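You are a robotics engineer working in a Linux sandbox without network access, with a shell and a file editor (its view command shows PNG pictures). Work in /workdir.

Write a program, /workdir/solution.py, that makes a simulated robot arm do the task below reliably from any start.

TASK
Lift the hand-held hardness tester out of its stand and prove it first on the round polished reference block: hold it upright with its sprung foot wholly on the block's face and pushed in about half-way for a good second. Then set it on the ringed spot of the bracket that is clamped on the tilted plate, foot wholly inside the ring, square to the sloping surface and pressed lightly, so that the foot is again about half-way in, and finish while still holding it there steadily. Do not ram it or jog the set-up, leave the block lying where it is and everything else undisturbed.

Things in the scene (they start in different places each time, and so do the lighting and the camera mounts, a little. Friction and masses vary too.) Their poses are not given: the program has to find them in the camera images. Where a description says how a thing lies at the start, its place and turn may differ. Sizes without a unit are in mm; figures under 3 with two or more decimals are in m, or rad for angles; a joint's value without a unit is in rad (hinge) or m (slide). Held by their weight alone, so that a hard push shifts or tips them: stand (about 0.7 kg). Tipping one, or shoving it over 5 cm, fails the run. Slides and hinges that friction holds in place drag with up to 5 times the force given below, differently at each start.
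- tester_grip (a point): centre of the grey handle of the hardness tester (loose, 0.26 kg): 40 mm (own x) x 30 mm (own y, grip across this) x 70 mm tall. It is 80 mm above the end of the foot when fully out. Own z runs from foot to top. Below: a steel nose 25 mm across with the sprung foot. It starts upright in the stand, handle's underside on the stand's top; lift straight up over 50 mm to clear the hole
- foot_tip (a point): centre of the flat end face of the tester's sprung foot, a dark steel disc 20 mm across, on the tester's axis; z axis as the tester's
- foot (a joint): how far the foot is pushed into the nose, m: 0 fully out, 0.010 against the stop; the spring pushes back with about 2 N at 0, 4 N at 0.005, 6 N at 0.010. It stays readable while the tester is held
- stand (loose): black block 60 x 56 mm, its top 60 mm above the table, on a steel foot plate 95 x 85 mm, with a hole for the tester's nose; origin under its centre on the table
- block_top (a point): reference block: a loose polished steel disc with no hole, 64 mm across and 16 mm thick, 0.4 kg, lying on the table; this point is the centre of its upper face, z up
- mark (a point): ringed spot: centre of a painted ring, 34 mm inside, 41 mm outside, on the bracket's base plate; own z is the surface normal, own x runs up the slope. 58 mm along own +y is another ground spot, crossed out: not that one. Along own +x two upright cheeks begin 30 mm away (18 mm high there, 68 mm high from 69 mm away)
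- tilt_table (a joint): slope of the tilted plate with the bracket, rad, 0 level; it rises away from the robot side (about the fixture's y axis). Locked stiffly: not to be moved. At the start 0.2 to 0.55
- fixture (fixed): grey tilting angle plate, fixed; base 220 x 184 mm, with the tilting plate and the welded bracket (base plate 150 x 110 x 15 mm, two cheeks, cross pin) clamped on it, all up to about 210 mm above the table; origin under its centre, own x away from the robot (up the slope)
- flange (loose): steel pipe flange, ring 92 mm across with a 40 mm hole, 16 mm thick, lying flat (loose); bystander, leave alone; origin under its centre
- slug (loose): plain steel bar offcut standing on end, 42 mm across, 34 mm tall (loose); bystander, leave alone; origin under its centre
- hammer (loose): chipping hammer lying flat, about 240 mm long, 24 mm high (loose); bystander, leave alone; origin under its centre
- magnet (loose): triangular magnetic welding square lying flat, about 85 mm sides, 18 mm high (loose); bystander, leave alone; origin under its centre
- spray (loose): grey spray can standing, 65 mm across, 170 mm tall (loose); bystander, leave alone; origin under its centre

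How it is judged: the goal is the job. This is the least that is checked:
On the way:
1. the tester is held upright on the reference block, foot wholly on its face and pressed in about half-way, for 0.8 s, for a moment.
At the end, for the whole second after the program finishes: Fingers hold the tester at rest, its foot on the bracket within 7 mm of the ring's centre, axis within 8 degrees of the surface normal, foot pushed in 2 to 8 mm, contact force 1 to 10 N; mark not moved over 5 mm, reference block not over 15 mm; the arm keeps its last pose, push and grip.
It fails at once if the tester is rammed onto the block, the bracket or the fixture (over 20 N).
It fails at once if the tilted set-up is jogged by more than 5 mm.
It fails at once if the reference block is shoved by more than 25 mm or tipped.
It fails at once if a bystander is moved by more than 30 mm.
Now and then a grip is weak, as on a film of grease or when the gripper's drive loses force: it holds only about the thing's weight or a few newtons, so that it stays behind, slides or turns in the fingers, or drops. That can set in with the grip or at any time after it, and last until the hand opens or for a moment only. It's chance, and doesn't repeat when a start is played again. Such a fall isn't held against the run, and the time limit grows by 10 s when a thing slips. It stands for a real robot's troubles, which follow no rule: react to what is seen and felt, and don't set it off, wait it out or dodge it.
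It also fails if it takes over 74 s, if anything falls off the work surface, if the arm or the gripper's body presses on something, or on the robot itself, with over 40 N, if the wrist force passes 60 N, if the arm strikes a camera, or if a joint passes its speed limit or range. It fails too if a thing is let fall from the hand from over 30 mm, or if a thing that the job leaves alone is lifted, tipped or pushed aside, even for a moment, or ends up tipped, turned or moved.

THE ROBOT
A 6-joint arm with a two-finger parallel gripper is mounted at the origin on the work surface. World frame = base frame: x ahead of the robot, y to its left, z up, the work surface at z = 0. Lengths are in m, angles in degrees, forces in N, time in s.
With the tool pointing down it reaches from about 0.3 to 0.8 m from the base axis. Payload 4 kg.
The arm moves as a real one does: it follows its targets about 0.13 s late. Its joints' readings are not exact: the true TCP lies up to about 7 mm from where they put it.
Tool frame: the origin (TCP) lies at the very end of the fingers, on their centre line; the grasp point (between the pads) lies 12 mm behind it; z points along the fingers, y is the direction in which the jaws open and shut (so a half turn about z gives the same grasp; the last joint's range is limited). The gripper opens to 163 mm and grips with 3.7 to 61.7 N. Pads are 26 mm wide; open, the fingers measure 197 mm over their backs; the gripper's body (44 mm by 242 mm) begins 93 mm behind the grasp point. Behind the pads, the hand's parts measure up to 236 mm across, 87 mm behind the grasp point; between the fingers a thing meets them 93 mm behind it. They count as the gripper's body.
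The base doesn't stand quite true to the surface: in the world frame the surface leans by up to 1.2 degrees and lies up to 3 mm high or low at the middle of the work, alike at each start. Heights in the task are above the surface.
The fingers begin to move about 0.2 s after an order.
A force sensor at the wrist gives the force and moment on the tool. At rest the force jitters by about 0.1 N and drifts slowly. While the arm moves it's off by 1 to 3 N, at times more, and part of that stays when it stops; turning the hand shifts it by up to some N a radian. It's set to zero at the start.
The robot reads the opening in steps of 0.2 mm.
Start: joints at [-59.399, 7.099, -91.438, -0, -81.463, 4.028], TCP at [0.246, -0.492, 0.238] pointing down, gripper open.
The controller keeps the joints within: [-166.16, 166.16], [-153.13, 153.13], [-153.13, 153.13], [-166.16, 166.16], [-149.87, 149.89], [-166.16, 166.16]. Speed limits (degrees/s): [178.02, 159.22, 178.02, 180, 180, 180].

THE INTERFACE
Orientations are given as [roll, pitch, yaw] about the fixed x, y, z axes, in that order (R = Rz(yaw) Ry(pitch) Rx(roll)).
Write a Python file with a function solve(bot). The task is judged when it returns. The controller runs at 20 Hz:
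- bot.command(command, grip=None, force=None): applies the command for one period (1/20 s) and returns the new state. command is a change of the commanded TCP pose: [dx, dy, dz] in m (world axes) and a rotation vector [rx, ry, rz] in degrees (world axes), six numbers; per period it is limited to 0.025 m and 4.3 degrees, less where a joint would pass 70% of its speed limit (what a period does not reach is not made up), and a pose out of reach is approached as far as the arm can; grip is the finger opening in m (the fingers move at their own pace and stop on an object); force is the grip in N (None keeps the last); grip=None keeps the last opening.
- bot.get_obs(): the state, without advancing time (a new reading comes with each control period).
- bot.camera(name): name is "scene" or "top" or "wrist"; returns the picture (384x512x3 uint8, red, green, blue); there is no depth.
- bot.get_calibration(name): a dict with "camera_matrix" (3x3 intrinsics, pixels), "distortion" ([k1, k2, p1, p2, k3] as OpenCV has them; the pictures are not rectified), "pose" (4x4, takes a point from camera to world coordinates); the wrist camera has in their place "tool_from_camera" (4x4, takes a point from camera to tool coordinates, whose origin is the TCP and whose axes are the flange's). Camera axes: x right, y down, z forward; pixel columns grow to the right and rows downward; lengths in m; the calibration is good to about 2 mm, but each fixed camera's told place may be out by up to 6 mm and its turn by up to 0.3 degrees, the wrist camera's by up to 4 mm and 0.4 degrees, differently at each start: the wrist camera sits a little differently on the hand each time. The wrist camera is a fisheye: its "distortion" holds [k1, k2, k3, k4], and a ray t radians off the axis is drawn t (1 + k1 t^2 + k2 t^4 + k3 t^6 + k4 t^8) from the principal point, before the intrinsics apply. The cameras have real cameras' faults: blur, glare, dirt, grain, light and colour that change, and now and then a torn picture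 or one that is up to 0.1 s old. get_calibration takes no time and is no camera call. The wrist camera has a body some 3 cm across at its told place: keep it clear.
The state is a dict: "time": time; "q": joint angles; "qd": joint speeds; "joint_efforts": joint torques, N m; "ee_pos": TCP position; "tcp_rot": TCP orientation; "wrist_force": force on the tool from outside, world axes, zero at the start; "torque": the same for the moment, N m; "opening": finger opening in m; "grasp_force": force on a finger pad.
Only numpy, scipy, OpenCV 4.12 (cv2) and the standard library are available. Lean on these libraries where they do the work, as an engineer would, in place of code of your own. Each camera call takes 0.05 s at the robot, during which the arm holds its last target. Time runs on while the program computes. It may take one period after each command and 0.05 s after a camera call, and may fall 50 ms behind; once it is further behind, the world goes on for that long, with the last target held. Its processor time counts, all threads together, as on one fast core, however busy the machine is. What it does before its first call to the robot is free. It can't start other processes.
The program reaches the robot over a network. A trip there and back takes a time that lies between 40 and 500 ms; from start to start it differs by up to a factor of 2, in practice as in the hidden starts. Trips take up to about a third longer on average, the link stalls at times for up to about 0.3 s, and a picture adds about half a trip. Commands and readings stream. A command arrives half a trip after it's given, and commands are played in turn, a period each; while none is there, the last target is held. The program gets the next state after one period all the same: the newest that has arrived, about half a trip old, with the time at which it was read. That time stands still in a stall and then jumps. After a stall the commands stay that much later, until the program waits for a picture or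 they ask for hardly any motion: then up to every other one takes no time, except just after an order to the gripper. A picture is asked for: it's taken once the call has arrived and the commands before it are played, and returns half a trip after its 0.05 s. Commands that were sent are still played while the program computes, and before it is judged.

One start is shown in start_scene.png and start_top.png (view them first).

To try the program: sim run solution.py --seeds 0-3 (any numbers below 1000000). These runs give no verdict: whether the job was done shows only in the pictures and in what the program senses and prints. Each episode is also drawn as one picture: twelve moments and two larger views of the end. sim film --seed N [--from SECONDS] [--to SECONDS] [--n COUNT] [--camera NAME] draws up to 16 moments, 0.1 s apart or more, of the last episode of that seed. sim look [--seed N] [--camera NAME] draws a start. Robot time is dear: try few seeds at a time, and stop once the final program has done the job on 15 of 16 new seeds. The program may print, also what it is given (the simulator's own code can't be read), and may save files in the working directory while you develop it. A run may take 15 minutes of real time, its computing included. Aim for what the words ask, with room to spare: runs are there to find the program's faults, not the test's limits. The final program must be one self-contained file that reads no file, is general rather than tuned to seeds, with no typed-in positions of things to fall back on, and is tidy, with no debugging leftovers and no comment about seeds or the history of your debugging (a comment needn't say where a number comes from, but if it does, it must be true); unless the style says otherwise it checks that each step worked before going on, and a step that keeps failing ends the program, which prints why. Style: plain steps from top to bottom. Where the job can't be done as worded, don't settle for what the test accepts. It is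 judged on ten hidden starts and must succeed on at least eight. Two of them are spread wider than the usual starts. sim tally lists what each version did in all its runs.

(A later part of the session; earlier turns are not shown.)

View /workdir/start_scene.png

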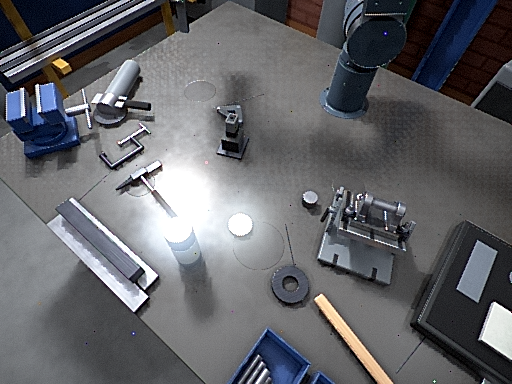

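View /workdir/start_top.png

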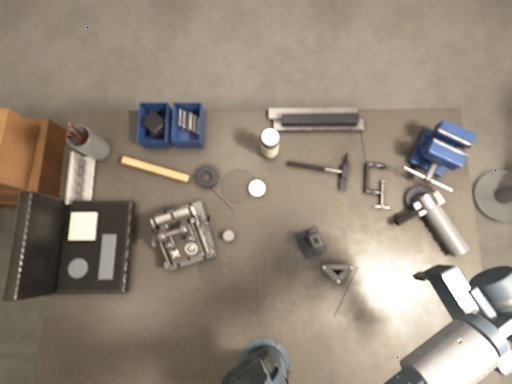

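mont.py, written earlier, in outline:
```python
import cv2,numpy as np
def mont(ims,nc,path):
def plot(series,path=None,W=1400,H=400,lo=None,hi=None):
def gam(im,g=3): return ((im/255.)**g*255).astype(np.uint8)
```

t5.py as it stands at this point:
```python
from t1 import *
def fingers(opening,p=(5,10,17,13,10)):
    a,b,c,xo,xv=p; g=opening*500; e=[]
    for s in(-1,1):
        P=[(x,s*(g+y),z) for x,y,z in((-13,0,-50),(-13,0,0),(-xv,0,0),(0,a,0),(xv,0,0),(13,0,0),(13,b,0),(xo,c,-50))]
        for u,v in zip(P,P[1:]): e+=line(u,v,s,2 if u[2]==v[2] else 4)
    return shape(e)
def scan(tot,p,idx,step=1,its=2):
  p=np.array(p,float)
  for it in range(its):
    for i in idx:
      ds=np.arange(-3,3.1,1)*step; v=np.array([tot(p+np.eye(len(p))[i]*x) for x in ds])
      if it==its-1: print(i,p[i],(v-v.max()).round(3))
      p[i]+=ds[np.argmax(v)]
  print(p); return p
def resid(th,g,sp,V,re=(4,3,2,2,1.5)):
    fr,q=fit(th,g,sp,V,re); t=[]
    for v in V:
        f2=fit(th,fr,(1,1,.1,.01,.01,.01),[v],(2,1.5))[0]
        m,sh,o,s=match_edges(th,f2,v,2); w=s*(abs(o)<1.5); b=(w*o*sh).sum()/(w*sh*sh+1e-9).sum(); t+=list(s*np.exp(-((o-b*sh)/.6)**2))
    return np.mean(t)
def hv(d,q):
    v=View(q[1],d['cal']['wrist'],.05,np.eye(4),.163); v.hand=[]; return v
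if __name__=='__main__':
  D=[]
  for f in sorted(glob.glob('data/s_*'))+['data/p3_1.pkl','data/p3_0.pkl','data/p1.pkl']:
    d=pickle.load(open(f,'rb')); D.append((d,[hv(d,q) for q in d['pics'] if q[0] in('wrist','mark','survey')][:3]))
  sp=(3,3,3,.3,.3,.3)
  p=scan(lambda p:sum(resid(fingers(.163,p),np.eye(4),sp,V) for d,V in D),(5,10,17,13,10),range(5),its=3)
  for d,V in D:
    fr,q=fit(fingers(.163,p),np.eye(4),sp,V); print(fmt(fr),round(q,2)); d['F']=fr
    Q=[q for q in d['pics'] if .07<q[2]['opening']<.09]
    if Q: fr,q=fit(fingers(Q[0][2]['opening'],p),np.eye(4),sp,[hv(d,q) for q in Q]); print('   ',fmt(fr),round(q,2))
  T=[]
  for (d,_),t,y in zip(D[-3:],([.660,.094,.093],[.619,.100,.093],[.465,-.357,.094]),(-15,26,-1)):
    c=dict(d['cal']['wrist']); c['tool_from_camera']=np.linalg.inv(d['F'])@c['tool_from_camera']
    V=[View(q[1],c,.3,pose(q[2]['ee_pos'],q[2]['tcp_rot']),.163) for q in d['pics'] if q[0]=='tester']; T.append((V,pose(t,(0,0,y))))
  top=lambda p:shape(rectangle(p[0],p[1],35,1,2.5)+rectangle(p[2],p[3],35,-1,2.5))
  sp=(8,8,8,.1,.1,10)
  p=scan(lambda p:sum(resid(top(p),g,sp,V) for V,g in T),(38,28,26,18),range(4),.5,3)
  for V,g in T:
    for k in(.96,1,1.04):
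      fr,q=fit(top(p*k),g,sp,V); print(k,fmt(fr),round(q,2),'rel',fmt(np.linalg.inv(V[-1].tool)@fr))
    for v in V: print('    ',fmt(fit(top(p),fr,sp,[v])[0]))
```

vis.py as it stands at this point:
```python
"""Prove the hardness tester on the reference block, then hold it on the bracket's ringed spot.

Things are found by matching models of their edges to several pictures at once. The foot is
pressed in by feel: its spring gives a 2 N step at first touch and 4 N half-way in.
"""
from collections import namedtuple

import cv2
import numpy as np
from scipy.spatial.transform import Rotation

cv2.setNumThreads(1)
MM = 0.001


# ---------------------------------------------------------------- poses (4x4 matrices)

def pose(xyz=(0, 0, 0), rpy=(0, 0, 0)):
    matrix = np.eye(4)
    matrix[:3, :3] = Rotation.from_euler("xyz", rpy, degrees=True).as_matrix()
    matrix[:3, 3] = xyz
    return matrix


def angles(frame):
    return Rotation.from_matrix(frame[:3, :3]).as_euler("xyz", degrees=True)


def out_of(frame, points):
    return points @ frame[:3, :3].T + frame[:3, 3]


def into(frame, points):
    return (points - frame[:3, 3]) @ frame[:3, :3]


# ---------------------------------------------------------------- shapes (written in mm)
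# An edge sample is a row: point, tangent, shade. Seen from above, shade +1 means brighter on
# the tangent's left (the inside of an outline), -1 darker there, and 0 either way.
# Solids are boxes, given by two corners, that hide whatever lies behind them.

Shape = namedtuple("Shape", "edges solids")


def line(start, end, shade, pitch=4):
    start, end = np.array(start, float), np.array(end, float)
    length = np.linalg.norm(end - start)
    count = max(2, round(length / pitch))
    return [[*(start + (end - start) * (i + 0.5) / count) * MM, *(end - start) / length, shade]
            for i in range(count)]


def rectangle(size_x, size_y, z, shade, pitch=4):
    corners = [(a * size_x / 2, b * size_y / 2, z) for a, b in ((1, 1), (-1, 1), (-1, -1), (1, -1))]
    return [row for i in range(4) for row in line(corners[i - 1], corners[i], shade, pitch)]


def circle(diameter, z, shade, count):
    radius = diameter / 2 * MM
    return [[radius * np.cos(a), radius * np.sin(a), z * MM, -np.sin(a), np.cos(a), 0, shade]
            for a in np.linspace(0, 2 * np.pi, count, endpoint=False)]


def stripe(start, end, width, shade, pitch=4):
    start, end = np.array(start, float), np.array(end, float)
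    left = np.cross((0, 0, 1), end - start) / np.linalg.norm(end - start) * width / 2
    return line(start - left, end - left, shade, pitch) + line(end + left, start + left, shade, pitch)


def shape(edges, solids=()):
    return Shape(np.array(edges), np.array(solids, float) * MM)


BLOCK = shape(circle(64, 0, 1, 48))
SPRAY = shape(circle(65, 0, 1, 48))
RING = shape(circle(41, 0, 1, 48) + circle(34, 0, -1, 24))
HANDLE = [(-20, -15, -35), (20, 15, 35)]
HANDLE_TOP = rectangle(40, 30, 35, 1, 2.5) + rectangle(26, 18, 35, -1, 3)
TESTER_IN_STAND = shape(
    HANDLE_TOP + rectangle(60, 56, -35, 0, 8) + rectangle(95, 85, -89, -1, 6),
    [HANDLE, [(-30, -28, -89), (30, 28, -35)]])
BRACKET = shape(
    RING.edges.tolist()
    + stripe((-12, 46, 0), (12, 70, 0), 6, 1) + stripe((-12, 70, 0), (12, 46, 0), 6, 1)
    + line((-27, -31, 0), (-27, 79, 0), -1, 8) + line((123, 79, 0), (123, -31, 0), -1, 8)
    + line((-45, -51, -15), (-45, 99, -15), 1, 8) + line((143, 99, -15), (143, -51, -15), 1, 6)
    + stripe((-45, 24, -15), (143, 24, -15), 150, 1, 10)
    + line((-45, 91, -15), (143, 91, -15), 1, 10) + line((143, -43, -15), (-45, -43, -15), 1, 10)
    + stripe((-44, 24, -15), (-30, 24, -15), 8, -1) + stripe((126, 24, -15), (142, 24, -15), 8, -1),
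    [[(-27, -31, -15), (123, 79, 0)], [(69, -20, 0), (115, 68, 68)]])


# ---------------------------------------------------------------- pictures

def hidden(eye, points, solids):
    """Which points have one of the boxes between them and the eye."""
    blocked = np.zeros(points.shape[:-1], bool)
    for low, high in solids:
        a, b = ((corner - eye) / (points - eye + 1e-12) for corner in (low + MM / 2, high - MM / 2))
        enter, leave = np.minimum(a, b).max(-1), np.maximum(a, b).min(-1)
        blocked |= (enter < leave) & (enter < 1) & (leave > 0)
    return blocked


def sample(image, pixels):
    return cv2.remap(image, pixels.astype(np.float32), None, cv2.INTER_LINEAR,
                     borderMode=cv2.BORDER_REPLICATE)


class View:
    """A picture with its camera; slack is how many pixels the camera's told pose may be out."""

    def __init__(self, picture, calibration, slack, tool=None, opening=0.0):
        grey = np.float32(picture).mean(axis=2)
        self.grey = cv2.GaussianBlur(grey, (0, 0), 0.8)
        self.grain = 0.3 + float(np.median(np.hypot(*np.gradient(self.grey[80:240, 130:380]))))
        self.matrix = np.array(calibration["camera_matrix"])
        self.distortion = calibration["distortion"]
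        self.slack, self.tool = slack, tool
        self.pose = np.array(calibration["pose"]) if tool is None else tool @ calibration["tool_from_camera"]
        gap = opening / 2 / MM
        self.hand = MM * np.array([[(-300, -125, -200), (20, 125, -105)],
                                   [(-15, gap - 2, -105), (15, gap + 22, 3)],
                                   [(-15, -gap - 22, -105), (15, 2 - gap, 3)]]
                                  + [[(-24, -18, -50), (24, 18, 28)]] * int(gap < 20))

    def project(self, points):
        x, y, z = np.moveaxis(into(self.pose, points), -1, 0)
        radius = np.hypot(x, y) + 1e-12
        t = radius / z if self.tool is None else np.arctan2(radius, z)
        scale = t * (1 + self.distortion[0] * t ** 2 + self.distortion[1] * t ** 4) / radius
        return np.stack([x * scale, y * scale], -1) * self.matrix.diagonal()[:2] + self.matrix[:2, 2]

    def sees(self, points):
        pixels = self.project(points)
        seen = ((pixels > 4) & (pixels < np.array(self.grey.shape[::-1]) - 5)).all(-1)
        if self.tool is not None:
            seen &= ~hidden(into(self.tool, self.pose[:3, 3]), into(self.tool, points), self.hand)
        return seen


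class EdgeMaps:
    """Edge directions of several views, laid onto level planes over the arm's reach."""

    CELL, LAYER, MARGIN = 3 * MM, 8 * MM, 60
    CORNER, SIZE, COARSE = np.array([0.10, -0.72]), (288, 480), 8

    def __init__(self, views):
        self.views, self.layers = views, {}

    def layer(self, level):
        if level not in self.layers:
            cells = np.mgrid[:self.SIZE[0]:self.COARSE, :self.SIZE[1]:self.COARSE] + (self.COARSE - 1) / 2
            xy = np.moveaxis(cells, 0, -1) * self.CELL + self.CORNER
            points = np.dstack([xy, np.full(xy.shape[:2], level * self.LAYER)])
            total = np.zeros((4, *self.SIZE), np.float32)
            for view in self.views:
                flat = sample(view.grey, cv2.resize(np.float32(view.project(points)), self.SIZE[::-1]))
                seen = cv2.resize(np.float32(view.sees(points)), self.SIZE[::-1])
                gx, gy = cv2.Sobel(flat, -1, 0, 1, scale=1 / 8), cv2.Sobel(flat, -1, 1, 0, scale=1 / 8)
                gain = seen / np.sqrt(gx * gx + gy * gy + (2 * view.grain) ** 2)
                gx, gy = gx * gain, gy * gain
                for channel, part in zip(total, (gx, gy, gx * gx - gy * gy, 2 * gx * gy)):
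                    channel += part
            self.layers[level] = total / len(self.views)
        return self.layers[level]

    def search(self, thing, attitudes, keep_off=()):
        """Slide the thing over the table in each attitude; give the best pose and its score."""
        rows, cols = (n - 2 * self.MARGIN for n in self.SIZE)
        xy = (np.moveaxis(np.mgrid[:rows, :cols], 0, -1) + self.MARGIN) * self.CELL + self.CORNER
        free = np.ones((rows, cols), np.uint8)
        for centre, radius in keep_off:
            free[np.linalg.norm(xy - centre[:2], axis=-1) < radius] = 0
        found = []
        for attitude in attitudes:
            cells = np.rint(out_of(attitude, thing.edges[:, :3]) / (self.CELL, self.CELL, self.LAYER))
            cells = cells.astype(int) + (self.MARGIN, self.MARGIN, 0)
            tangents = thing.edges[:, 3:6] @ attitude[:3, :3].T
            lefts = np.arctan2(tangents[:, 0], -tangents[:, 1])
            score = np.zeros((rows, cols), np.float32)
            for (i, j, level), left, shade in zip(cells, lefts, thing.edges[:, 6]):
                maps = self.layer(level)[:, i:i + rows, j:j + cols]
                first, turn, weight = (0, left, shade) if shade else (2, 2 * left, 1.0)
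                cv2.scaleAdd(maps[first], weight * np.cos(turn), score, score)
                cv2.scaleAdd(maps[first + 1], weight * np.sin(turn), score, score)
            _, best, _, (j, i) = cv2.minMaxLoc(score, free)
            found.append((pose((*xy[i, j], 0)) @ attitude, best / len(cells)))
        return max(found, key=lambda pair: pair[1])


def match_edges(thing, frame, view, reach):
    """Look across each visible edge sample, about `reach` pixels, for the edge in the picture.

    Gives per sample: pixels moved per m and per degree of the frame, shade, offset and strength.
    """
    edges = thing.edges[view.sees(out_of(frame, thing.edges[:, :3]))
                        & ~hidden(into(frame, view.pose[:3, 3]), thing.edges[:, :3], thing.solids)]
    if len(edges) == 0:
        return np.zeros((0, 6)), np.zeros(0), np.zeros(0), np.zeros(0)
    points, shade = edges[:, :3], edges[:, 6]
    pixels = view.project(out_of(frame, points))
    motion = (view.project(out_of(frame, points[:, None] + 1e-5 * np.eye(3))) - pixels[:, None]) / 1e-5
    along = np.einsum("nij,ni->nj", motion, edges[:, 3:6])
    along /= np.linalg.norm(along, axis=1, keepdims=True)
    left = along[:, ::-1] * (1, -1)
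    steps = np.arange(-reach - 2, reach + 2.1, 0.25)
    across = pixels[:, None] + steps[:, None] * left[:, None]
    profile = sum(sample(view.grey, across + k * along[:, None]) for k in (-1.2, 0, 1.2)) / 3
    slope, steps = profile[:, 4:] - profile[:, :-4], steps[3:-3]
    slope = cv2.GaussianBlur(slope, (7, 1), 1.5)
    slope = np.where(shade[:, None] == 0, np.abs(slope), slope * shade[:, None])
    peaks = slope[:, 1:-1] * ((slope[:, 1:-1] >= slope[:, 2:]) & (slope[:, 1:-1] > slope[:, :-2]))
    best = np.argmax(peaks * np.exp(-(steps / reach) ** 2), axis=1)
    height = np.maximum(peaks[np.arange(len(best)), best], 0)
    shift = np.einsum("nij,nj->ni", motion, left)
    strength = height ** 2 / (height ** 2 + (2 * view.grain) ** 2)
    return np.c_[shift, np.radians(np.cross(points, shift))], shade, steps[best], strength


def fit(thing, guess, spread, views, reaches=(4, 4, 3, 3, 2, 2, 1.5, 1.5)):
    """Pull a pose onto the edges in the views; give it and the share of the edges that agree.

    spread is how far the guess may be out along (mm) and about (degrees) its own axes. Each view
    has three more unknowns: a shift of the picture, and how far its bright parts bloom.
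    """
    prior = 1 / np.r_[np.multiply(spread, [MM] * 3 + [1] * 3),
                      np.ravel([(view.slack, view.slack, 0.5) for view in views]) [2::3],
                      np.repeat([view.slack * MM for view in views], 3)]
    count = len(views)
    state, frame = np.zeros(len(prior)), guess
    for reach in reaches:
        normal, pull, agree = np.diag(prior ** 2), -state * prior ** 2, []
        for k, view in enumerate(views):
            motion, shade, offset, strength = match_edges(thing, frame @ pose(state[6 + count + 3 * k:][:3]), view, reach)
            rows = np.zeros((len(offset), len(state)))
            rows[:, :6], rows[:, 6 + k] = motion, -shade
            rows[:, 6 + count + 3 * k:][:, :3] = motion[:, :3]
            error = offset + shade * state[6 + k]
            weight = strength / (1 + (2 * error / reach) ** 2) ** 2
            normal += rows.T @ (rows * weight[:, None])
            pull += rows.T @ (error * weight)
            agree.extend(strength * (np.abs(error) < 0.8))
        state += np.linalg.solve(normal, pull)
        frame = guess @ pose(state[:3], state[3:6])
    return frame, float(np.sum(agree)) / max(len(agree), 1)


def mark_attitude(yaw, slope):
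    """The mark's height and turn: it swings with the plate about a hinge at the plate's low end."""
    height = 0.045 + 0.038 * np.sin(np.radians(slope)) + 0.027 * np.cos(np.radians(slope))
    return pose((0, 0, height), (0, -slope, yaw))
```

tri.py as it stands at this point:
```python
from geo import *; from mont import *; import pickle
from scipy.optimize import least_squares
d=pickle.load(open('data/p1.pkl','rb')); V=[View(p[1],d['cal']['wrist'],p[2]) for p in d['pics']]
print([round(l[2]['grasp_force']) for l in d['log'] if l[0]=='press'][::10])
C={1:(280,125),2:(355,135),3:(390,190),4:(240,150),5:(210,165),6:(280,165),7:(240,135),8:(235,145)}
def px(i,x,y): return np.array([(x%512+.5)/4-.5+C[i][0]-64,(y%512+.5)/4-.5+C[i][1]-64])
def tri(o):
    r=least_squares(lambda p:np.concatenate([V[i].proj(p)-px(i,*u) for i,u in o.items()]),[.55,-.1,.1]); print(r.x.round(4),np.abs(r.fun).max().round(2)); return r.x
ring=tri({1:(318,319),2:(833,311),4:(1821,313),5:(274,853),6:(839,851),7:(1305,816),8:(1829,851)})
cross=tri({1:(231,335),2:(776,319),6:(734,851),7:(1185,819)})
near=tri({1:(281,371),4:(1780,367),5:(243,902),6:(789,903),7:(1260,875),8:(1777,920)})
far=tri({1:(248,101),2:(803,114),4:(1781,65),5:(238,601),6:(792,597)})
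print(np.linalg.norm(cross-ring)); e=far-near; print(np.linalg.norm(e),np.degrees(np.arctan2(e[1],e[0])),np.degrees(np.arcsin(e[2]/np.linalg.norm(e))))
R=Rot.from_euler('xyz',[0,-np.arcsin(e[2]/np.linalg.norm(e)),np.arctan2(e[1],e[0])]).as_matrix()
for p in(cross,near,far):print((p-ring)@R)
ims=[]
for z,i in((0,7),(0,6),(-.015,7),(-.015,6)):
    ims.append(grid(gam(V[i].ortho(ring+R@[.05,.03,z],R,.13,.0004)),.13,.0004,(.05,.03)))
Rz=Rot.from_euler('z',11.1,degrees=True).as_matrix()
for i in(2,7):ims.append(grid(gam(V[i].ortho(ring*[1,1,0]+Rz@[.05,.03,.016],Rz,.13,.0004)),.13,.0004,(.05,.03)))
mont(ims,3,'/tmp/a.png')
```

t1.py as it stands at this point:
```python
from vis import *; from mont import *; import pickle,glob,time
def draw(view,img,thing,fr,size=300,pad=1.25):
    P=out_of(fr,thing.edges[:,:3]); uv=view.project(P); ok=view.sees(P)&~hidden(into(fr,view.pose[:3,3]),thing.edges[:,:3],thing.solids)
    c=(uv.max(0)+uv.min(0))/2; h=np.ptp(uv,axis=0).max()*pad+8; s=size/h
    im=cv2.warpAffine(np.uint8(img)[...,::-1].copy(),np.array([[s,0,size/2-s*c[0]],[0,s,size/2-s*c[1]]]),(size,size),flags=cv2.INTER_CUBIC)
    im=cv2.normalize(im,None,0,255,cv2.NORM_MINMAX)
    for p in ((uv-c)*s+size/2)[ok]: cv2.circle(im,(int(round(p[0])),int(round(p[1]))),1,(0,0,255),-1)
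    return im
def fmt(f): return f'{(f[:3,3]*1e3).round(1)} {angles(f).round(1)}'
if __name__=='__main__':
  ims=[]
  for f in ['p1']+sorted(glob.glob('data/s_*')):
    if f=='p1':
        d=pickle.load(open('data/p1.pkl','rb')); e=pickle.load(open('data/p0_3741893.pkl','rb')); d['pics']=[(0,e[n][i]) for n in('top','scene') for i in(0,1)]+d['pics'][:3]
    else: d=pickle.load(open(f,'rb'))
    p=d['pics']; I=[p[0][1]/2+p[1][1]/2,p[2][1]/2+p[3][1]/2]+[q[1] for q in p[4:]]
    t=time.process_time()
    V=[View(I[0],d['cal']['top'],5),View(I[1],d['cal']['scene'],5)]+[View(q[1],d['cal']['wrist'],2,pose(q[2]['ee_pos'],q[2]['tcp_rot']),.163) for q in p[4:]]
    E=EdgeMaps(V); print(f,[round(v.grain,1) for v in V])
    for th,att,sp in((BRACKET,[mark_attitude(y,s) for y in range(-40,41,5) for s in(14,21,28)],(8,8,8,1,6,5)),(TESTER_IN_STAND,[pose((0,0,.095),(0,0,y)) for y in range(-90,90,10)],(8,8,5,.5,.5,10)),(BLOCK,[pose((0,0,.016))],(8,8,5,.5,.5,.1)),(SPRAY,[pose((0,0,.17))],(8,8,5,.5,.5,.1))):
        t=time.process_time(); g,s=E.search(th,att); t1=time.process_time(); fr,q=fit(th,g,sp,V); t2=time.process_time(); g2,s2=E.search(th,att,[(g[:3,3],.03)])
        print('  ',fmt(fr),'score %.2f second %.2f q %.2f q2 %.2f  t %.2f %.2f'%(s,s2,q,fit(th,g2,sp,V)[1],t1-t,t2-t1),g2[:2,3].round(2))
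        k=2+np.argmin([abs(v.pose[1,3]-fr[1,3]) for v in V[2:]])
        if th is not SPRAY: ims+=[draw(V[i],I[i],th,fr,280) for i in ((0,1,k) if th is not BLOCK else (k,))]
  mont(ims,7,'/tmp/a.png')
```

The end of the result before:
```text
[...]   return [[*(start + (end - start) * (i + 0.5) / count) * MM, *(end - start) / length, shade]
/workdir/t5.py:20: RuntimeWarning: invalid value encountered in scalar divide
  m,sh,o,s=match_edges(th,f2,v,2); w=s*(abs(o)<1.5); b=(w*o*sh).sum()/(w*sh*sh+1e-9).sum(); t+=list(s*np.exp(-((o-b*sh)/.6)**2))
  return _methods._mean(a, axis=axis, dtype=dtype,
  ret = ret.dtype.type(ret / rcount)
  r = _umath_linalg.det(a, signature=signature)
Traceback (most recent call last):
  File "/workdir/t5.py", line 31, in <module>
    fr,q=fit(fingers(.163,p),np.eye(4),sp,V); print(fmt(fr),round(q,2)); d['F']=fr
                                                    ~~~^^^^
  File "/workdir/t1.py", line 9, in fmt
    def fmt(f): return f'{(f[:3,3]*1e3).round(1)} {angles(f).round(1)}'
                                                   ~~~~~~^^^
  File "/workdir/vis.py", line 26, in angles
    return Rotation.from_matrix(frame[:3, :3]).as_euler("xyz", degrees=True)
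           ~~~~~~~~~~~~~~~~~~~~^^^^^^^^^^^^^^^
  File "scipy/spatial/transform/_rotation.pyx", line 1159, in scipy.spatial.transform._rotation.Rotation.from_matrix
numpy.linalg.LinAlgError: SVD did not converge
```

```bash
cd /workdir; sed -i 's/a,b,c,xo,xv=p;/a,b,c,xo,xv=p; xv=min(xv,12);/' t5.py; python3 t5.py
```

```text
0 5.0 [-0.654 -0.335 -0.094  0.    -0.122 -0.385 -0.698]
1 16.0 [-0.327 -0.218 -0.088 -0.032  0.    -0.082 -0.255]
2 18.0 [-0.41  -0.199 -0.057  0.    -0.025 -0.136 -0.308]
3 13.0 [-0.84  -0.518 -0.19   0.    -0.089 -0.423 -0.708]
4 8.0 [-0.633 -0.332 -0.101  0.    -0.015 -0.145 -0.346]
[ 5. 17. 18. 13.  8.]
[-3.5  0.4 -0.2] [-0.1  0.1  0.2] 0.73
[-1.1  0.9 -3.2] [ 0.2 -0.1 -0.1] 0.75
[-0.8  1.3 -1.2] [ 0.1  0.1 -0.2] 0.88
[-3.8  1.1  0.7] [-0. -0.  0.] 0.82
[-2.9  0.1 -2.6] [0.  0.  0.1] 0.67
[ 0.3 -0.1 -1.9] [-0. -0.  0.] 0.74
[-3.6  0.2 -0.6] [-0.1  0.   0. ] 0.62
    [-4.3 -0.   1.2] [-0.1 -0.   0.1] 0.8
[-0.8  1.3 -1.3] [-0.   0.2 -0.2] 0.8
    [-1.3  0.9 -0.4] [-0.   0.   0.1] 0.85
[-2.8  0.1 -2.1] [ 0.2 -0.  -0.6] 0.81
0 39.0 [-0.045 -0.02  -0.003  0.    -0.025 -0.045 -0.074]
1 28.5 [-0.064 -0.038 -0.015  0.    -0.017 -0.034 -0.072]
2 27.0 [-0.089 -0.046 -0.02   0.    -0.016 -0.056 -0.089]
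3 18.0 [-0.109 -0.072 -0.018  0.    -0.022 -0.047 -0.106]
[39.  28.5 27.  18. ]
0.96 [664.1  94.7  98.2] [ -0.   0. -14.] 0.36 rel [  3.3  -4.3 -17.9] [-1.8e+02  1.0e-01 -8.0e+00]
1 [663.4  94.8  96.4] [ -0.    0.  -12.9] 0.34 rel [  2.7  -4.2 -16.1] [-1.8e+02  1.0e-01 -9.1e+00]
1.04 [662.9  94.6  95. ] [ -0.    0.  -13.1] 0.26 rel [  2.3  -3.8 -14.7] [-1.8e+02  1.0e-01 -8.9e+00]
     [665.   95.2  85.6] [ -0.    0.  -14.2]
     [668.  94.  92.] [ -0.    0.  -14.7]
     [659.5  95.6  92.2] [ -0.    0.  -15.4]
0.96 [621.4 102.2  90.1] [ 0.   0.  27.4] 0.52 rel [ 3.7 -0.9 -9.7] [ 1.8e+02  1.0e-01 -1.4e+00]
1 [621.1 102.3  88.1] [ 0.   0.  27.5] 0.58 rel [ 3.5 -1.1 -7.7] [ 1.8e+02  1.0e-01 -1.5e+00]
1.04 [620.5 102.2  86.1] [-0.   0.  27.8] 0.56 rel [ 2.9 -1.3 -5.7] [ 1.8e+02  1.0e-01 -1.8e+00]
     [620.9 102.2  87.3] [ 0.   0.  28.5]
     [622.4 102.2  91. ] [ 0.   0.  26.6]
     [625.2 103.2  96. ] [ 0.   0.  27.9]
0.96 [ 467.4 -360.7   89. ] [ 0.   0.  -1.5] 0.67 rel [-3.4  8.3 -6.1] [180.    0.    1.5]
1 [ 467.1 -360.6   88. ] [ 0.   0.  -1.3] 0.7 rel [-3.8  8.2 -5. ] [180.    0.    1.4]
1.04 [ 466.6 -360.6   86.9] [ 0.  -0.  -1.1] 0.69 rel [-4.2  8.2 -3.9] [180.    0.    1.1]
     [ 466.2 -361.5   90.7] [ 0.  -0.  -1.7]
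     [ 467.4 -360.7   88.3] [ 0.  -0.  -1.6]
     [ 467.4 -360.    90.2] [ 0.  -0.  -1.4]
     [ 464.9 -360.    83.6] [ 0.  -0.  -1.3]
```

```bash
cd /workdir; python3 - <<'E'
s=open('vis.py').read()
a=s.index("BLOCK = shape("); b=s.index("# ---------------------------------------------------------------- pictures")
s=s[:a]+'''BLOCK = shape(circle(64, 0, 1, 48))

HANDLE = [(-20, -15, -35), (20, 15, 35)]
HANDLE_TOP = rectangle(39, 28.5, 35, 1, 2.5) + rectangle(27, 18, 35, -1, 2.5)
TESTER_TOP = shape(HANDLE_TOP)
TESTER_IN_STAND = shape(HANDLE_TOP + rectangle(60, 56, -35, 0, 8) + rectangle(95, 85, -89, -1, 5),
                        [HANDLE, [(-30, -28, -89), (30, 28, -35)]])
TESTER_IN_HAND = shape(line((20, -12, -35), (20, 12, -35), -1, 2) + line((-20, 12, 35), (-20, -12, 35), -1, 2)
                       + line((13.5, -8, 35), (13.5, 8, 35), -1, 2))
FOOT = pose((0, 0, -80 * MM))

# The tilting plate with the bracket, about the mark.
RING = shape(circle(41, 0, 1, 48) + circle(34, 0, -1, 24))
PLATE = shape(
    RING.edges.tolist()
    + [row for a in (-1, 1) for b in (-1, 1)                                          # crossed-out spot
       for row in stripe((7 * a, 58 + 7 * b, 0), (13 * a, 58 + 13 * b, 0), 6, 1)]
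    + stripe((46.5, -31.5, 0), (46.5, 78.5, 0), 147, -1, 8)                           # bracket's ends
    + stripe((48.5, -51.5, -15), (48.5, 98.5, -15), 188, 1, 7)                        # plate's ends
    + stripe((-45, 23.5, -15), (142, 23.5, -15), 149, 1, 8)                           # plate's sides
    + stripe((-45, 23.5, -15), (142, 23.5, -15), 136, -1, 8)                          # its three slots
    + [row for start, end in ((-44, -30), (126, 142)) for width, shade in ((11, -1), (114, 1))
       for row in stripe((start, 23.5, -15), (end, 23.5, -15), width, shade, 3)],
    [[(-27, -31.5, -15), (120, 78.5, 0)], [(69, -20, 0), (105, 68, 60)]])
PLATE_HIGH_POINTS = MM * np.array([(x, y, z) for x, z in ((70, 68), (115, 68), (142, -15))
                                   for y in (-52, 23.5, 99)])


def fixture_at(slope):
    """The whole fixture's shape about the mark, and the mark's height, for one slope of the plate."""
    mark = pose((0, 0, 42 * MM), (0, -slope, 0)) @ pose(np.array((38, -23.5, 37)) * MM)
    base = np.array(stripe((-27, 0, 14), (193, 0, 14), 184, 1, 8) + stripe((83, -92, 14), (83, 92, 14), 220, 1, 8))
    base[:, :3], base[:, 3:6] = into(mark, base[:, :3]), base[:, 3:6] @ mark[:3, :3]
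    return Shape(np.vstack([PLATE.edges, base]), PLATE.solids), mark[2, 3]


def fingers_at(opening):
    """The outline of the two grooved fingers as the wrist camera sees it, about the TCP."""
    outline = ((-13, 0, -50), (-13, 0, 0), (-8, 0, 0), (0, 5, 0), (8, 0, 0), (13, 0, 0), (13, 17, 0), (13, 18, -50))
    edges = []
    for side in (-1, 1):
        corners = [(x, side * (opening / 2 / MM + y), z) for x, y, z in outline]
        for start, end in zip(corners, corners[1:]):
            edges += line(start, end, side, 2 if start[2] == end[2] else 4)
    return shape(edges)


'''+s[b:]
s=s[:s.index("def mark_attitude")]
a=s.index("class View:"); b=s.index("    def project")
s=s[:a]+'''def hand_solids(opening):
    """What the hand hides from its own camera: body, fingers and, once they are shut, the tester."""
    gap = opening / 2 / MM
    boxes = [[(-300, -125, -200), (20, 125, -105)],
             [(-15, gap - 2, -105), (15, gap + 22, 3)], [(-15, -gap - 22, -105), (15, 2 - gap, 3)]]
    return MM * np.array(boxes + ([[(-24, -18, -50), (24, 18, 30)]] if gap < 20 else []))


class View:
    """A picture with its camera; slack is how many mm the camera's told place may be out."""

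    def __init__(self, picture, calibration, slack, tool=None, hand=()):
        self.grey = cv2.GaussianBlur(np.float32(picture).mean(axis=2), (0, 0), 0.8)
        fine = self.grey - cv2.GaussianBlur(self.grey, (0, 0), 1.0)
        self.grain = 0.3 + 3 * float(np.median(np.abs(fine[80:240, 130:380])))
        self.matrix = np.array(calibration["camera_matrix"])
        self.distortion = calibration["distortion"]
        self.slack, self.tool, self.hand = slack, tool, hand
        self.pose = np.array(calibration["pose"]) if tool is None else tool @ calibration["tool_from_camera"]

    def from_tool(self):
        """The same wrist picture in tool coordinates, for looking at the hand and what it holds."""
        view = copy(self)
        view.pose, view.tool, view.hand, view.slack = inv(self.tool) @ self.pose, np.eye(4), (), 0.05
        return view

'''+s[b:]
s=s.replace("from collections import namedtuple\n","from collections import namedtuple\nfrom copy import copy\n").replace("import numpy as np\n","import numpy as np\nfrom numpy.linalg import inv\n")
a=s.index("    def search"); b=s.index("def match_edges")
s=s[:a]+'''    def search(self, thing, attitude):
        """Slide the thing over the table at one height and turn; give its best pose and score."""
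        rows, cols = (n - 2 * self.MARGIN for n in self.SIZE)
        cells = np.rint(out_of(attitude, thing.edges[:, :3]) / (self.CELL, self.CELL, self.LAYER))
        cells = cells.astype(int) + (self.MARGIN, self.MARGIN, 0)
        tangents = thing.edges[:, 3:6] @ attitude[:3, :3].T
        lefts = np.arctan2(tangents[:, 0], -tangents[:, 1])
        score = np.zeros((rows, cols), np.float32)
        for (i, j, level), left, shade in zip(cells, lefts, thing.edges[:, 6]):
            maps = self.layer(level)[:, i:i + rows, j:j + cols]
            first, turn, weight = (0, left, shade) if shade else (2, 2 * left, 1.0)
            cv2.scaleAdd(maps[first], weight * np.cos(turn), score, score)
            cv2.scaleAdd(maps[first + 1], weight * np.sin(turn), score, score)
        _, best, _, cell = cv2.minMaxLoc(score)
        x, y = self.CORNER + (np.array(cell[::-1]) + self.MARGIN) * self.CELL
        return Match(pose((x, y, 0)) @ attitude, best / len(cells))


'''+s[b:]
s=s.replace("3 * MM, 8 * MM, 60","3 * MM, 8 * MM, 76").replace("np.array([0.10, -0.72]), (288, 480), 8","np.array([0.0, -0.78]), (344, 520), 8")
s=s.replace("def hidden(",'Match = namedtuple("Match", "pose score")\n\n\ndef hidden(')
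a=s.index("    prior = 1 /")
s=s[:a]+'''    prior = 1 / np.concatenate([np.multiply(spread, [MM] * 3 + [1] * 3)]
                               + [[view.slack * MM] * 3 + [bloom] for view in views]) ** 2
    state, frame = np.zeros(len(prior)), guess
    for reach in reaches:
        normal, pull, agree = np.diag(prior), -state * prior, []
        for k, view in zip(range(6, len(state), 4), views):
            motion, shade, offset, strength = match_edges(thing, frame @ pose(state[k:k + 3]), view, reach)
            rows = np.zeros((len(offset), len(state)))
            rows[:, :6], rows[:, k:k + 3], rows[:, k + 3] = motion, motion[:, :3], -shade
            error = offset + shade * state[k + 3]
            weight = strength / (1 + (2 * error / reach) ** 2) ** 2
            normal += rows.T @ (rows * weight[:, None])
            pull += rows.T @ (error * weight)
            agree.extend(strength * (np.abs(error) < 0.8))
        state += np.linalg.solve(normal, pull)
        frame = guess @ pose(state[:3], state[3:6])
    return Match(frame, float(np.sum(agree)) / max(len(agree), len(thing.edges) / 2))


def best_of(matches):
    return max(matches, key=lambda match: match.score)


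def leading(matches, count):
    return sorted(matches, key=lambda match: -match.score)[:count]


'''
s=s.replace("views, reaches=(4, 4, 3, 3, 2, 2, 1.5, 1.5)):","views, reaches=(4, 4, 3, 2, 2, 1.5), bloom=0.5):").replace("has three more unknowns: a shift of the picture, and how far its bright parts bloom.","adds unknowns of its own: its camera's shift, and by how many pixels its bright parts bloom.")
s+='''# ---------------------------------------------------------------- the arm

class Failed(Exception):
    """A step that cannot be made to work."""


class Slipped(Exception):
    """The tester is no longer held well enough to go on."""


def tool_pose(state):
    return pose(state["ee_pos"], state["tcp_rot"])


def difference(goal, start):
    """Shift (m) and rotation vector (degrees) from start to goal, in world axes."""
    turn = Rotation.from_matrix(goal[:3, :3] @ start[:3, :3].T).as_rotvec(degrees=True)
    return goal[:3, 3] - start[:3, 3], turn


def at_height(frame, height):
    return pose((0, 0, height - frame[2, 3])) @ frame


class Arm:
    def __init__(self, bot):
        self.bot, self.state = bot, bot.get_obs()
        self.target = tool_pose(self.state)
        self.camera = dict(bot.get_calibration("wrist"))

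    def step(self, goal, **grip):
        self.state = self.bot.command(np.concatenate(difference(goal, self.target)), **grip)
        self.target = goal

    def wait(self, seconds, **grip):
        """Stand still; give the median wrist force over that time."""
        forces = []
        for _ in range(round(seconds / PERIOD)):
            self.step(self.target, **grip)
            forces.append(self.state["wrist_force"])
            grip = {}
        return np.median(forces, axis=0)

    def move(self, goal, speed=0.45):
        """Go straight to the goal, easing in and out."""
        start = self.target
        shift, turn = difference(goal, start)
        distance = np.linalg.norm(shift)
        seconds = np.pi / 2 * max(distance / speed, np.sqrt(2 * distance / ACCELERATION),
                                  np.linalg.norm(turn) / TURN_RATE, 0.1)
        for phase in np.linspace(0, np.pi, int(seconds / PERIOD) + 2)[1:]:
            share = (1 - np.cos(phase)) / 2
            frame = pose(start[:3, 3] + share * shift)
            frame[:3, :3] = Rotation.from_rotvec(share * turn, degrees=True).as_matrix() @ start[:3, :3]
            self.step(frame)

    def go(self, goal, speed=0.45):
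        """Move, come to rest, and make up whatever the controller left out."""
        for _ in range(3):
            self.move(goal, speed)
            self.wait(0.25)
            for _ in range(30):
                if np.abs(self.state["qd"]).max() < 1.0:
                    break
                self.wait(PERIOD)
            shift, turn = difference(goal, tool_pose(self.state))
            if np.linalg.norm(shift) < 4 * MM and np.linalg.norm(turn) < 1:
                return
            self.wait(0.6)
            self.target = tool_pose(self.state)
        raise Failed(f"the arm cannot reach {goal[:3, 3].round(3)}")

    def travel(self, goal, height):
        """Go up, across at the given height, and down."""
        self.move(at_height(self.target, height))
        self.move(at_height(goal, height))
        self.go(goal)

    def look(self, slack=0.5):
        picture = self.bot.camera("wrist")
        self.state = self.bot.get_obs()
        return View(picture, self.camera, slack, tool_pose(self.state), hand_solids(self.state["opening"]))

    def camera_at(self, frame):
        """The tool pose that puts the wrist camera at the frame's origin, fingers along its -z."""
        return frame @ FLIP @ pose(-self.camera["tool_from_camera"][:3, 3])

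    def holding(self):
        return abs(self.state["opening"] - HANDLE_WIDTH) < 3 * MM


# ---------------------------------------------------------------- the steps

def survey(bot, arm):
    """Take pictures with the fixed cameras, then with the wrist camera across the table."""
    views = [View(np.mean([bot.camera(name) for _ in range(2)], axis=0), bot.get_calibration(name), 5)
             for name in ("scene", "top")]
    arm.move(at_height(arm.target, EMPTY_HEIGHT))
    for y in (-0.25, 0.0, 0.25):
        arm.go(pose((0.37, y, EMPTY_HEIGHT)) @ FLIP)
        views.append(arm.look(slack=2))
    return views


def calibrate_wrist_camera(arm, views):
    """Correct the camera's place on the hand by where it sees the fingers."""
    seen = fit(fingers_at(arm.state["opening"]), np.eye(4), (3, 3, 3, 0.2, 0.2, 0.2),
               [view.from_tool() for view in views])
    if seen.score < 0.3:
        raise Failed("the wrist camera does not show the fingers")
    arm.camera["tool_from_camera"] = inv(seen.pose) @ arm.camera["tool_from_camera"]
    for view in views:
        view.pose = view.tool @ arm.camera["tool_from_camera"]


def locate_things(views):
    """Matches for the tester's grip point, the block's top and the mark."""
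    maps = EdgeMaps(views)
    guesses = [maps.search(TESTER_IN_STAND, pose((0, 0, 0.095), (0, 0, yaw))) for yaw in range(-90, 90, 10)]
    tester = best_of(fit(TESTER_IN_STAND, guess.pose, (8, 8, 4, 0.01, 0.01, 10), views)
                     for guess in leading(guesses, 3))
    block = fit(BLOCK, maps.search(BLOCK, pose((0, 0, 0.016))).pose, (8, 8, 4, 0.01, 0.01, 0.01), views)
    guesses = []
    for slope in (12, 18, 24, 30):
        fixture, height = fixture_at(slope)
        guesses += [maps.search(fixture, pose((0, 0, height), (0, -slope, yaw))) for yaw in range(-50, 51, 5)]
    mark = best_of(fit(PLATE, guess.pose, (8, 8, 4, 0.5, 5, 5), views[1:]) for guess in leading(guesses, 10))
    return tester, block, mark


def find_things(bot, arm):
    for _ in range(2):
        views = survey(bot, arm)
        calibrate_wrist_camera(arm, views[2:])
        tester, block, mark = locate_things(views)
        print(f"edges matched: tester {tester.score:.2f}, block {block.score:.2f}, bracket {mark.score:.2f}")
        if tester.score > 0.25 and block.score > 0.45 and mark.score > 0.2:
            return tester.pose, block.pose, mark.pose
    raise Failed("the tester, the block and the bracket were not all found")


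def sight_tester(arm, rough):
    """Look straight down on the handle, which may be turned against its stand."""
    views = []
    for back in (0.0, -0.03, 0.02):
        goal = arm.camera_at(rough @ pose((back, 0, 0.235)))
        if np.linalg.norm(difference(goal, arm.target)[0][:2]) > 0.09:
            arm.travel(goal, EMPTY_HEIGHT)
        else:
            arm.go(goal)
        views += [arm.look(), arm.look()]
        seen = best_of(fit(TESTER_TOP, rough @ pose(rpy=(0, 0, turn)), (8, 8, 2, 0.01, 0.01, 15), views,
                           (7, 7, 5, 4, 3, 2, 1.5)) for turn in range(-80, 81, 20))
        if seen.score > 0.5:
            return pose(seen.pose[:3, 3], (0, 0, (angles(seen.pose)[2] + 90) % 180 - 90))
    raise Failed("the tester is not standing in its stand")


def sight_grip(arm, grip, views):
    """Where the tester sits in the fingers now, given where it sat before (tool coordinates)."""
    if not arm.holding():
        raise Slipped("the tester has left the fingers")
    views = [view.from_tool() for view in views]
    seen = fit(TESTER_IN_HAND, grip, (1, 0.01, 3, 0.01, 1, 0.01), views, bloom=0.3)
    print(seen.score, (inv(grip) @ seen.pose)[:3, 3].round(4), angles(inv(grip) @ seen.pose).round(1))
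    return grip


def pick_up(arm, tester):
    """Grip the handle and lift the foot clear of the stand; give the tester's pose in the tool frame."""
    grasp = tester @ inv(GRIP)
    arm.wait(PERIOD, grip=OPEN)
    arm.move(pose((0, 0, 0.06)) @ grasp)
    arm.go(grasp, speed=0.15)
    empty = arm.wait(0.2)
    arm.wait(0.7, grip=0.0, force=10)
    arm.wait(0.4, grip=0.0, force=GRIP_FORCE)
    if not arm.holding():
        raise Slipped("the fingers did not close on the handle")
    arm.go(pose((0, 0, 0.06)) @ grasp, speed=0.08)
    weight = empty[2] - arm.wait(0.2)[2]
    print("weight", weight)
    return sight_grip(arm, GRIP, [arm.look()])


def tool_over(surface, grip, back=0.0, gap=HOVER):
    """The tool pose that holds the tester square to a surface, its foot `gap` off and `back` short."""
    return surface @ pose((-back, 0, gap)) @ inv(grip @ FOOT)


def turn_clear_of_fixture(block, mark):
    """Turn the block's frame as little as keeps the gripper's wide body clear of the fixture."""
    def clearance(frame):
        outside = np.abs(into(frame, out_of(mark, PLATE_HIGH_POINTS))[:, :2]) - (0.022, 0.121)
        return min(np.linalg.norm(np.maximum(outside, 0), axis=1).min(), 0.025)
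    return max((block @ pose(rpy=(0, 0, yaw)) for yaw in sorted(range(-60, 61, 10), key=abs)), key=clearance)


def sight_spot(arm, thing, spot, grip, name):
    """From just short of a round spot, measure it and the held tester in the same pictures."""
    views = []
    for aside in (0.0, 0.02, -0.02):
        if views:
            arm.go(tool_over(spot @ pose((0, aside, 0)), grip, STAND_BACK))
        views += [arm.look(), arm.look()]
        grip = sight_grip(arm, grip, views[-2:])
        seen = fit(thing, spot, (6, 6, 1.5, 0.01, 0.01, 0.01), views, (6, 5, 4, 3, 2, 1.5))
        print(name, seen.score, (inv(spot) @ seen.pose)[:3, 3].round(4))
        if seen.score > 0.35:
            return seen.pose, grip
    raise Failed(f"the {name} cannot be made out from close by")


def sight_plate(arm, mark):
    """Measure the plate's slope and turn from its left and its right."""
    half_slope = -angles(mark)[1] / 2
    goals = [arm.camera_at(mark @ pose((0.05, y, 0.31), (0, half_slope, 0))) for y in (-0.06, 0.11)]
    goals.sort(key=lambda goal: np.linalg.norm(difference(goal, arm.target)[0]))
    arm.travel(goals[0], CARRY_HEIGHT)
    views = [arm.look()]
    for goal in goals[::-1]:
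        arm.go(goal)
        views.append(arm.look())
        seen = best_of(fit(PLATE, mark @ pose((x * MM, y * MM, 0)), (8, 8, 5, 0.5, 4, 4), views)
                       for x, y in ((0, 0), (6, 0), (-6, 0), (0, 6), (0, -6)))
        print("plate", seen.score, angles(mark).round(1), angles(seen.pose).round(1), (inv(mark) @ seen.pose)[:3, 3].round(4))
        if seen.score > 0.3:
            return seen.pose
    raise Failed("the tilted plate cannot be made out from close by")


def touch(arm, normal):
    """Creep along -normal until the spring's preload is felt; give that TCP place and the force before."""
    start, readings = arm.target[:3, 3], []
    while (start - arm.target[:3, 3]) @ normal < HOVER + 0.025:
        lead = (arm.state["ee_pos"] - arm.target[:3, 3]) @ normal
        advance = CREEP * PERIOD if len(readings) > 5 and lead < HALF_WAY else 0.0
        arm.step(pose(-advance * normal) @ arm.target)
        if not arm.holding():
            raise Slipped("the tester has left the fingers")
        if not readings or arm.state["time"] > readings[-1]["time"]:
            readings.append(arm.state)
        forces = [reading["wrist_force"] @ normal for reading in readings[-16:]]
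        if len(forces) > 7 and min(forces[-3:]) > np.median(forces[:-4]) + 1.3:
            return (readings[-4]["ee_pos"] + readings[-3]["ee_pos"]) / 2, np.median(forces[:-4])
    raise Slipped("the foot met no surface")


def press(arm, surface, grip, name):
    """Set the foot on the surface, push it half-way in, and hold it there."""
    normal = surface[:3, 2]
    arm.go(tool_over(surface, grip))
    contact, unloaded = touch(arm, normal)
    short = HALF_WAY - (contact - arm.target[:3, 3]) @ normal
    for _ in range(4):
        arm.go(pose(-short * normal) @ arm.target, speed=CREEP)
        force = arm.wait(0.3) @ normal - unloaded
        if abs(force - HALF_WAY_FORCE) < 0.6:
            arm.wait(HOLD_TIME - 0.6)
            force = arm.wait(0.3) @ normal - unloaded
            if abs(force - HALF_WAY_FORCE) < 0.8 and arm.holding():
                depth = (contact - arm.state["ee_pos"]) @ normal
                print(f"held on the {name}: {depth / MM:.1f} mm past first touch, {force:.1f} N")
                return
        print("adjust", force)
        short = np.clip(0.7 * (HALF_WAY_FORCE - force) / SPRING_RATE, -3 * MM, 3 * MM)
    raise Slipped(f"the push on the {name} does not hold")


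def solve(bot):
    arm = Arm(bot)
    try:
        tester, block, mark = find_things(bot, arm)
        tester = sight_tester(arm, tester)
        grip = pick_up(arm, tester)

        block = turn_clear_of_fixture(block, mark)
        arm.travel(tool_over(block, grip, STAND_BACK), CARRY_HEIGHT)
        block, grip = sight_spot(arm, BLOCK, block, grip, "reference block")
        press(arm, block, grip, "reference block")
        arm.move(tool_over(block, grip), speed=0.08)

        mark = sight_plate(arm, mark)
        arm.go(tool_over(mark, grip, STAND_BACK))
        mark, grip = sight_spot(arm, RING, mark, grip, "ringed spot")
        press(arm, mark, grip, "ringed spot")
    except (Failed, Slipped) as reason:
        print(f"stopped: {reason}")
'''
s=s.replace('''cv2.setNumThreads(1)
MM = 0.001
''','''cv2.setNumThreads(1)

MM = 0.001
PERIOD = 0.05            # s
ACCELERATION = 1.0       # m/s^2
TURN_RATE = 75           # degrees/s
CREEP = 0.012            # m/s, while feeling for a surface
EMPTY_HEIGHT = 0.25      # TCP height that clears the fixture with an empty hand
CARRY_HEIGHT = 0.31      # and with the tester
HOVER = 0.025            # gap under the foot from which it creeps
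STAND_BACK = 0.04        # how far short of a spot the tester leaves it in the camera's view
OPEN = 0.075             # finger opening round the handle
HANDLE_WIDTH = 0.030
GRIP_FORCE = 50          # N
HALF_WAY = 0.005         # the foot's travel to aim for
HALF_WAY_FORCE = 4.0     # N
SPRING_RATE = 400        # N/m
HOLD_TIME = 1.5          # s
''').replace('''FOOT = pose((0, 0, -80 * MM))
''','').replace('''# ---------------------------------------------------------------- shapes''','''FLIP = pose(rpy=(180, 0, 0))                 # a tool that points against a frame's z
GRIP = pose((0, 0, -12 * MM)) @ FLIP         # the tester in the tool frame, as it is picked up
FOOT = pose((0, 0, -80 * MM))                # the foot's tip in the tester's frame


# ---------------------------------------------------------------- shapes''')
open('solution.py','w').write(s)
E
cat > t6.py <<'E'
from t1 import draw,fmt; from mont import *; from solution import *; import pickle,glob,time,types
ims=[]
for f in ['p1']+sorted(glob.glob('data/s_*')):
    if f=='p1':
        d=pickle.load(open('data/p1.pkl','rb')); e=pickle.load(open('data/p0_3741893.pkl','rb')); d['pics']=[(0,e[n][i]) for n in('top','scene') for i in(0,1)]+d['pics'][:3]
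    else: d=pickle.load(open(f,'rb'))
    p=d['pics']; I=[p[2][1]/2+p[3][1]/2,p[0][1]/2+p[1][1]/2]+[q[1] for q in p[4:]]
    t=time.process_time()
    V=[View(I[0],d['cal']['scene'],5),View(I[1],d['cal']['top'],5)]+[View(q[1],d['cal']['wrist'],2,tool_pose(q[2]),hand_solids(.163)) for q in p[4:]]
    calibrate_wrist_camera(types.SimpleNamespace(state=p[-1][2],camera=dict(d['cal']['wrist'])),V[2:])
    r=locate_things(V); print(f,round(time.process_time()-t,2),[round(v.grain,1) for v in V])
    for m in r: print('   ',fmt(m.pose),round(m.score,2))
    M=EdgeMaps(V); g=[M.search(fx,pose((0,0,h),(0,-s,y))) for s in(12,18,24,30) for fx,h in[fixture_at(s)] for y in range(-50,51,5)]
    print('   ',[(round(m.score,2),int(1e3*np.linalg.norm((m.pose-r[2].pose)[:2,3]))) for m in leading(g,10)])
E
python3 t6.py
cat > rec_tail.py <<'E'


_solve = solve
def solve(bot):
    import pickle, traceback
    d={'cal':{n:bot.get_calibration(n) for n in('scene','top','wrist')},'pics':[],'log':[]}
    class B:
        get_obs=staticmethod(bot.get_obs); get_calibration=staticmethod(bot.get_calibration)
        def command(s,c,**k): o=bot.command(c,**k); d['log'].append((c,k,o)); return o
        def camera(s,n): im=bot.camera(n); d['pics'].append((n,im,bot.get_obs())); return im
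    b=B()
    try: _solve(b)
    except Exception: traceback.print_exc()
    try: b.camera('wrist'); b.camera('scene')
    finally: pickle.dump(d,open('data/r_SEED.pkl','wb'))
E
cat > run.sh <<'E'
#!/bin/bash
for s in "$@"; do cat ${SRC:-solution.py} <(sed "s/SEED/$s/" rec_tail.py) > dev.py; sim run dev.py --seeds $s | grep -v '^1 run\|printed:'; done
E
chmod +x run.sh
```

```text
p1 1.74 [6.7, 1.5, 1.5, 1.2, 1.1]
    [ 462.9 -355.3   94.5] [ 0.   0.  -3.8] 0.57
    [611.5 195.6  12.9] [ 0. -0.  0.] 0.8
    [ 537.7 -123.9   82.9] [ -0.1 -15.7  10.6] 0.57
    [(0.34, 1), (0.31, 3), (0.27, 5), (0.27, 2), (0.25, 1), (0.24, 2), (0.22, 5), (0.2, 1), (0.18, 1), (0.18, 3)]
data/s_00.pkl_3710284 1.83 [2.1, 4.4, 0.9, 1.0, 1.2]
    [661.   93.1  91. ] [ -0.    0.  -27.9] 0.42
    [ 590.5 -256.5   11.7] [-0.  0. -0.] 0.98
    [393.4 193.7  88.9] [  0.5 -23.3 -16.7] 0.47
    [(0.21, 1), (0.2, 1), (0.16, 4), (0.15, 225), (0.15, 1), (0.15, 226), (0.14, 4), (0.14, 219), (0.14, 221), (0.14, 221)]
data/s_01.pkl_3687982 1.86 [3.6, 6.1, 3.2, 2.9, 2.7]
    [576.9 382.2  94.9] [ -0.    0.  -23.3] 0.52
    [538.3  89.5  13.5] [0. 0. 0.] 0.94
    [ 389.2 -349.2   91.5] [ -0.5 -26.3  -5.1] 0.51
    [(0.31, 1), (0.26, 4), (0.25, 1), (0.23, 1), (0.23, 2), (0.22, 1), (0.22, 4), (0.18, 7), (0.18, 14), (0.17, 2)]
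data/s_02.pkl_3882605 1.59 [2.3, 4.8, 1.4, 1.2, 1.1]
    [619.1  99.3  92.9] [-0.   0.  22.9] 0.6
    [456.  337.4  15.2] [ 0.  0. -0.] 0.82
    [ 435.8 -306.9   87.8] [  0.8 -15.8  10.5] 0.53
    [(0.29, 1), (0.27, 1), (0.21, 1), (0.2, 2), (0.19, 2), (0.18, 1), (0.16, 5), (0.13, 5), (0.13, 5), (0.13, 5)]
data/s_03.pkl_3852234 1.62 [1.9, 1.3, 1.8, 1.8, 2.2]
    [ 423.1 -197.7   95.1] [  0.   -0.  -17.1] 0.57
    [449.8 -82.3  14. ] [-0.  0.  0.] 0.94
    [360.9 240.8  88. ] [  0.1 -20.  -18.9] 0.55
    [(0.26, 4), (0.2, 2), (0.19, 4), (0.17, 7), (0.16, 4), (0.16, 2), (0.14, 7), (0.14, 5), (0.13, 10), (0.12, 579)]
data/s_04.pkl_4044133 1.62 [1.5, 1.7, 0.7, 0.7, 0.9]
    [ 458.5 -351.8   95.9] [  0.    0.  -10.8] 0.62
    [574.9  49.4  11.4] [ 0.  0. -0.] 0.99
    [481.6 335.   89.5] [ -0.2 -23.  -17. ] 0.54
    [(0.24, 1), (0.24, 1), (0.21, 1), (0.21, 1), (0.18, 1), (0.17, 6), (0.16, 4), (0.16, 8), (0.14, 1), (0.13, 42)]
data/s_05.pkl_4002449 1.65 [1.3, 1.8, 1.3, 0.9, 0.8]
    [548.  249.1  92.8] [  0.    0.  -14.4] 0.62
    [454.  -80.6  14. ] [-0.  0.  0.] 0.99
    [ 359.9 -356.5   87.2] [ -1.3 -12.3 -17.4] 0.61
    [(0.29, 3), (0.26, 3), (0.25, 3), (0.19, 3), (0.18, 3), (0.18, 2), (0.18, 2), (0.18, 2), (0.15, 9), (0.15, 2)]
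```

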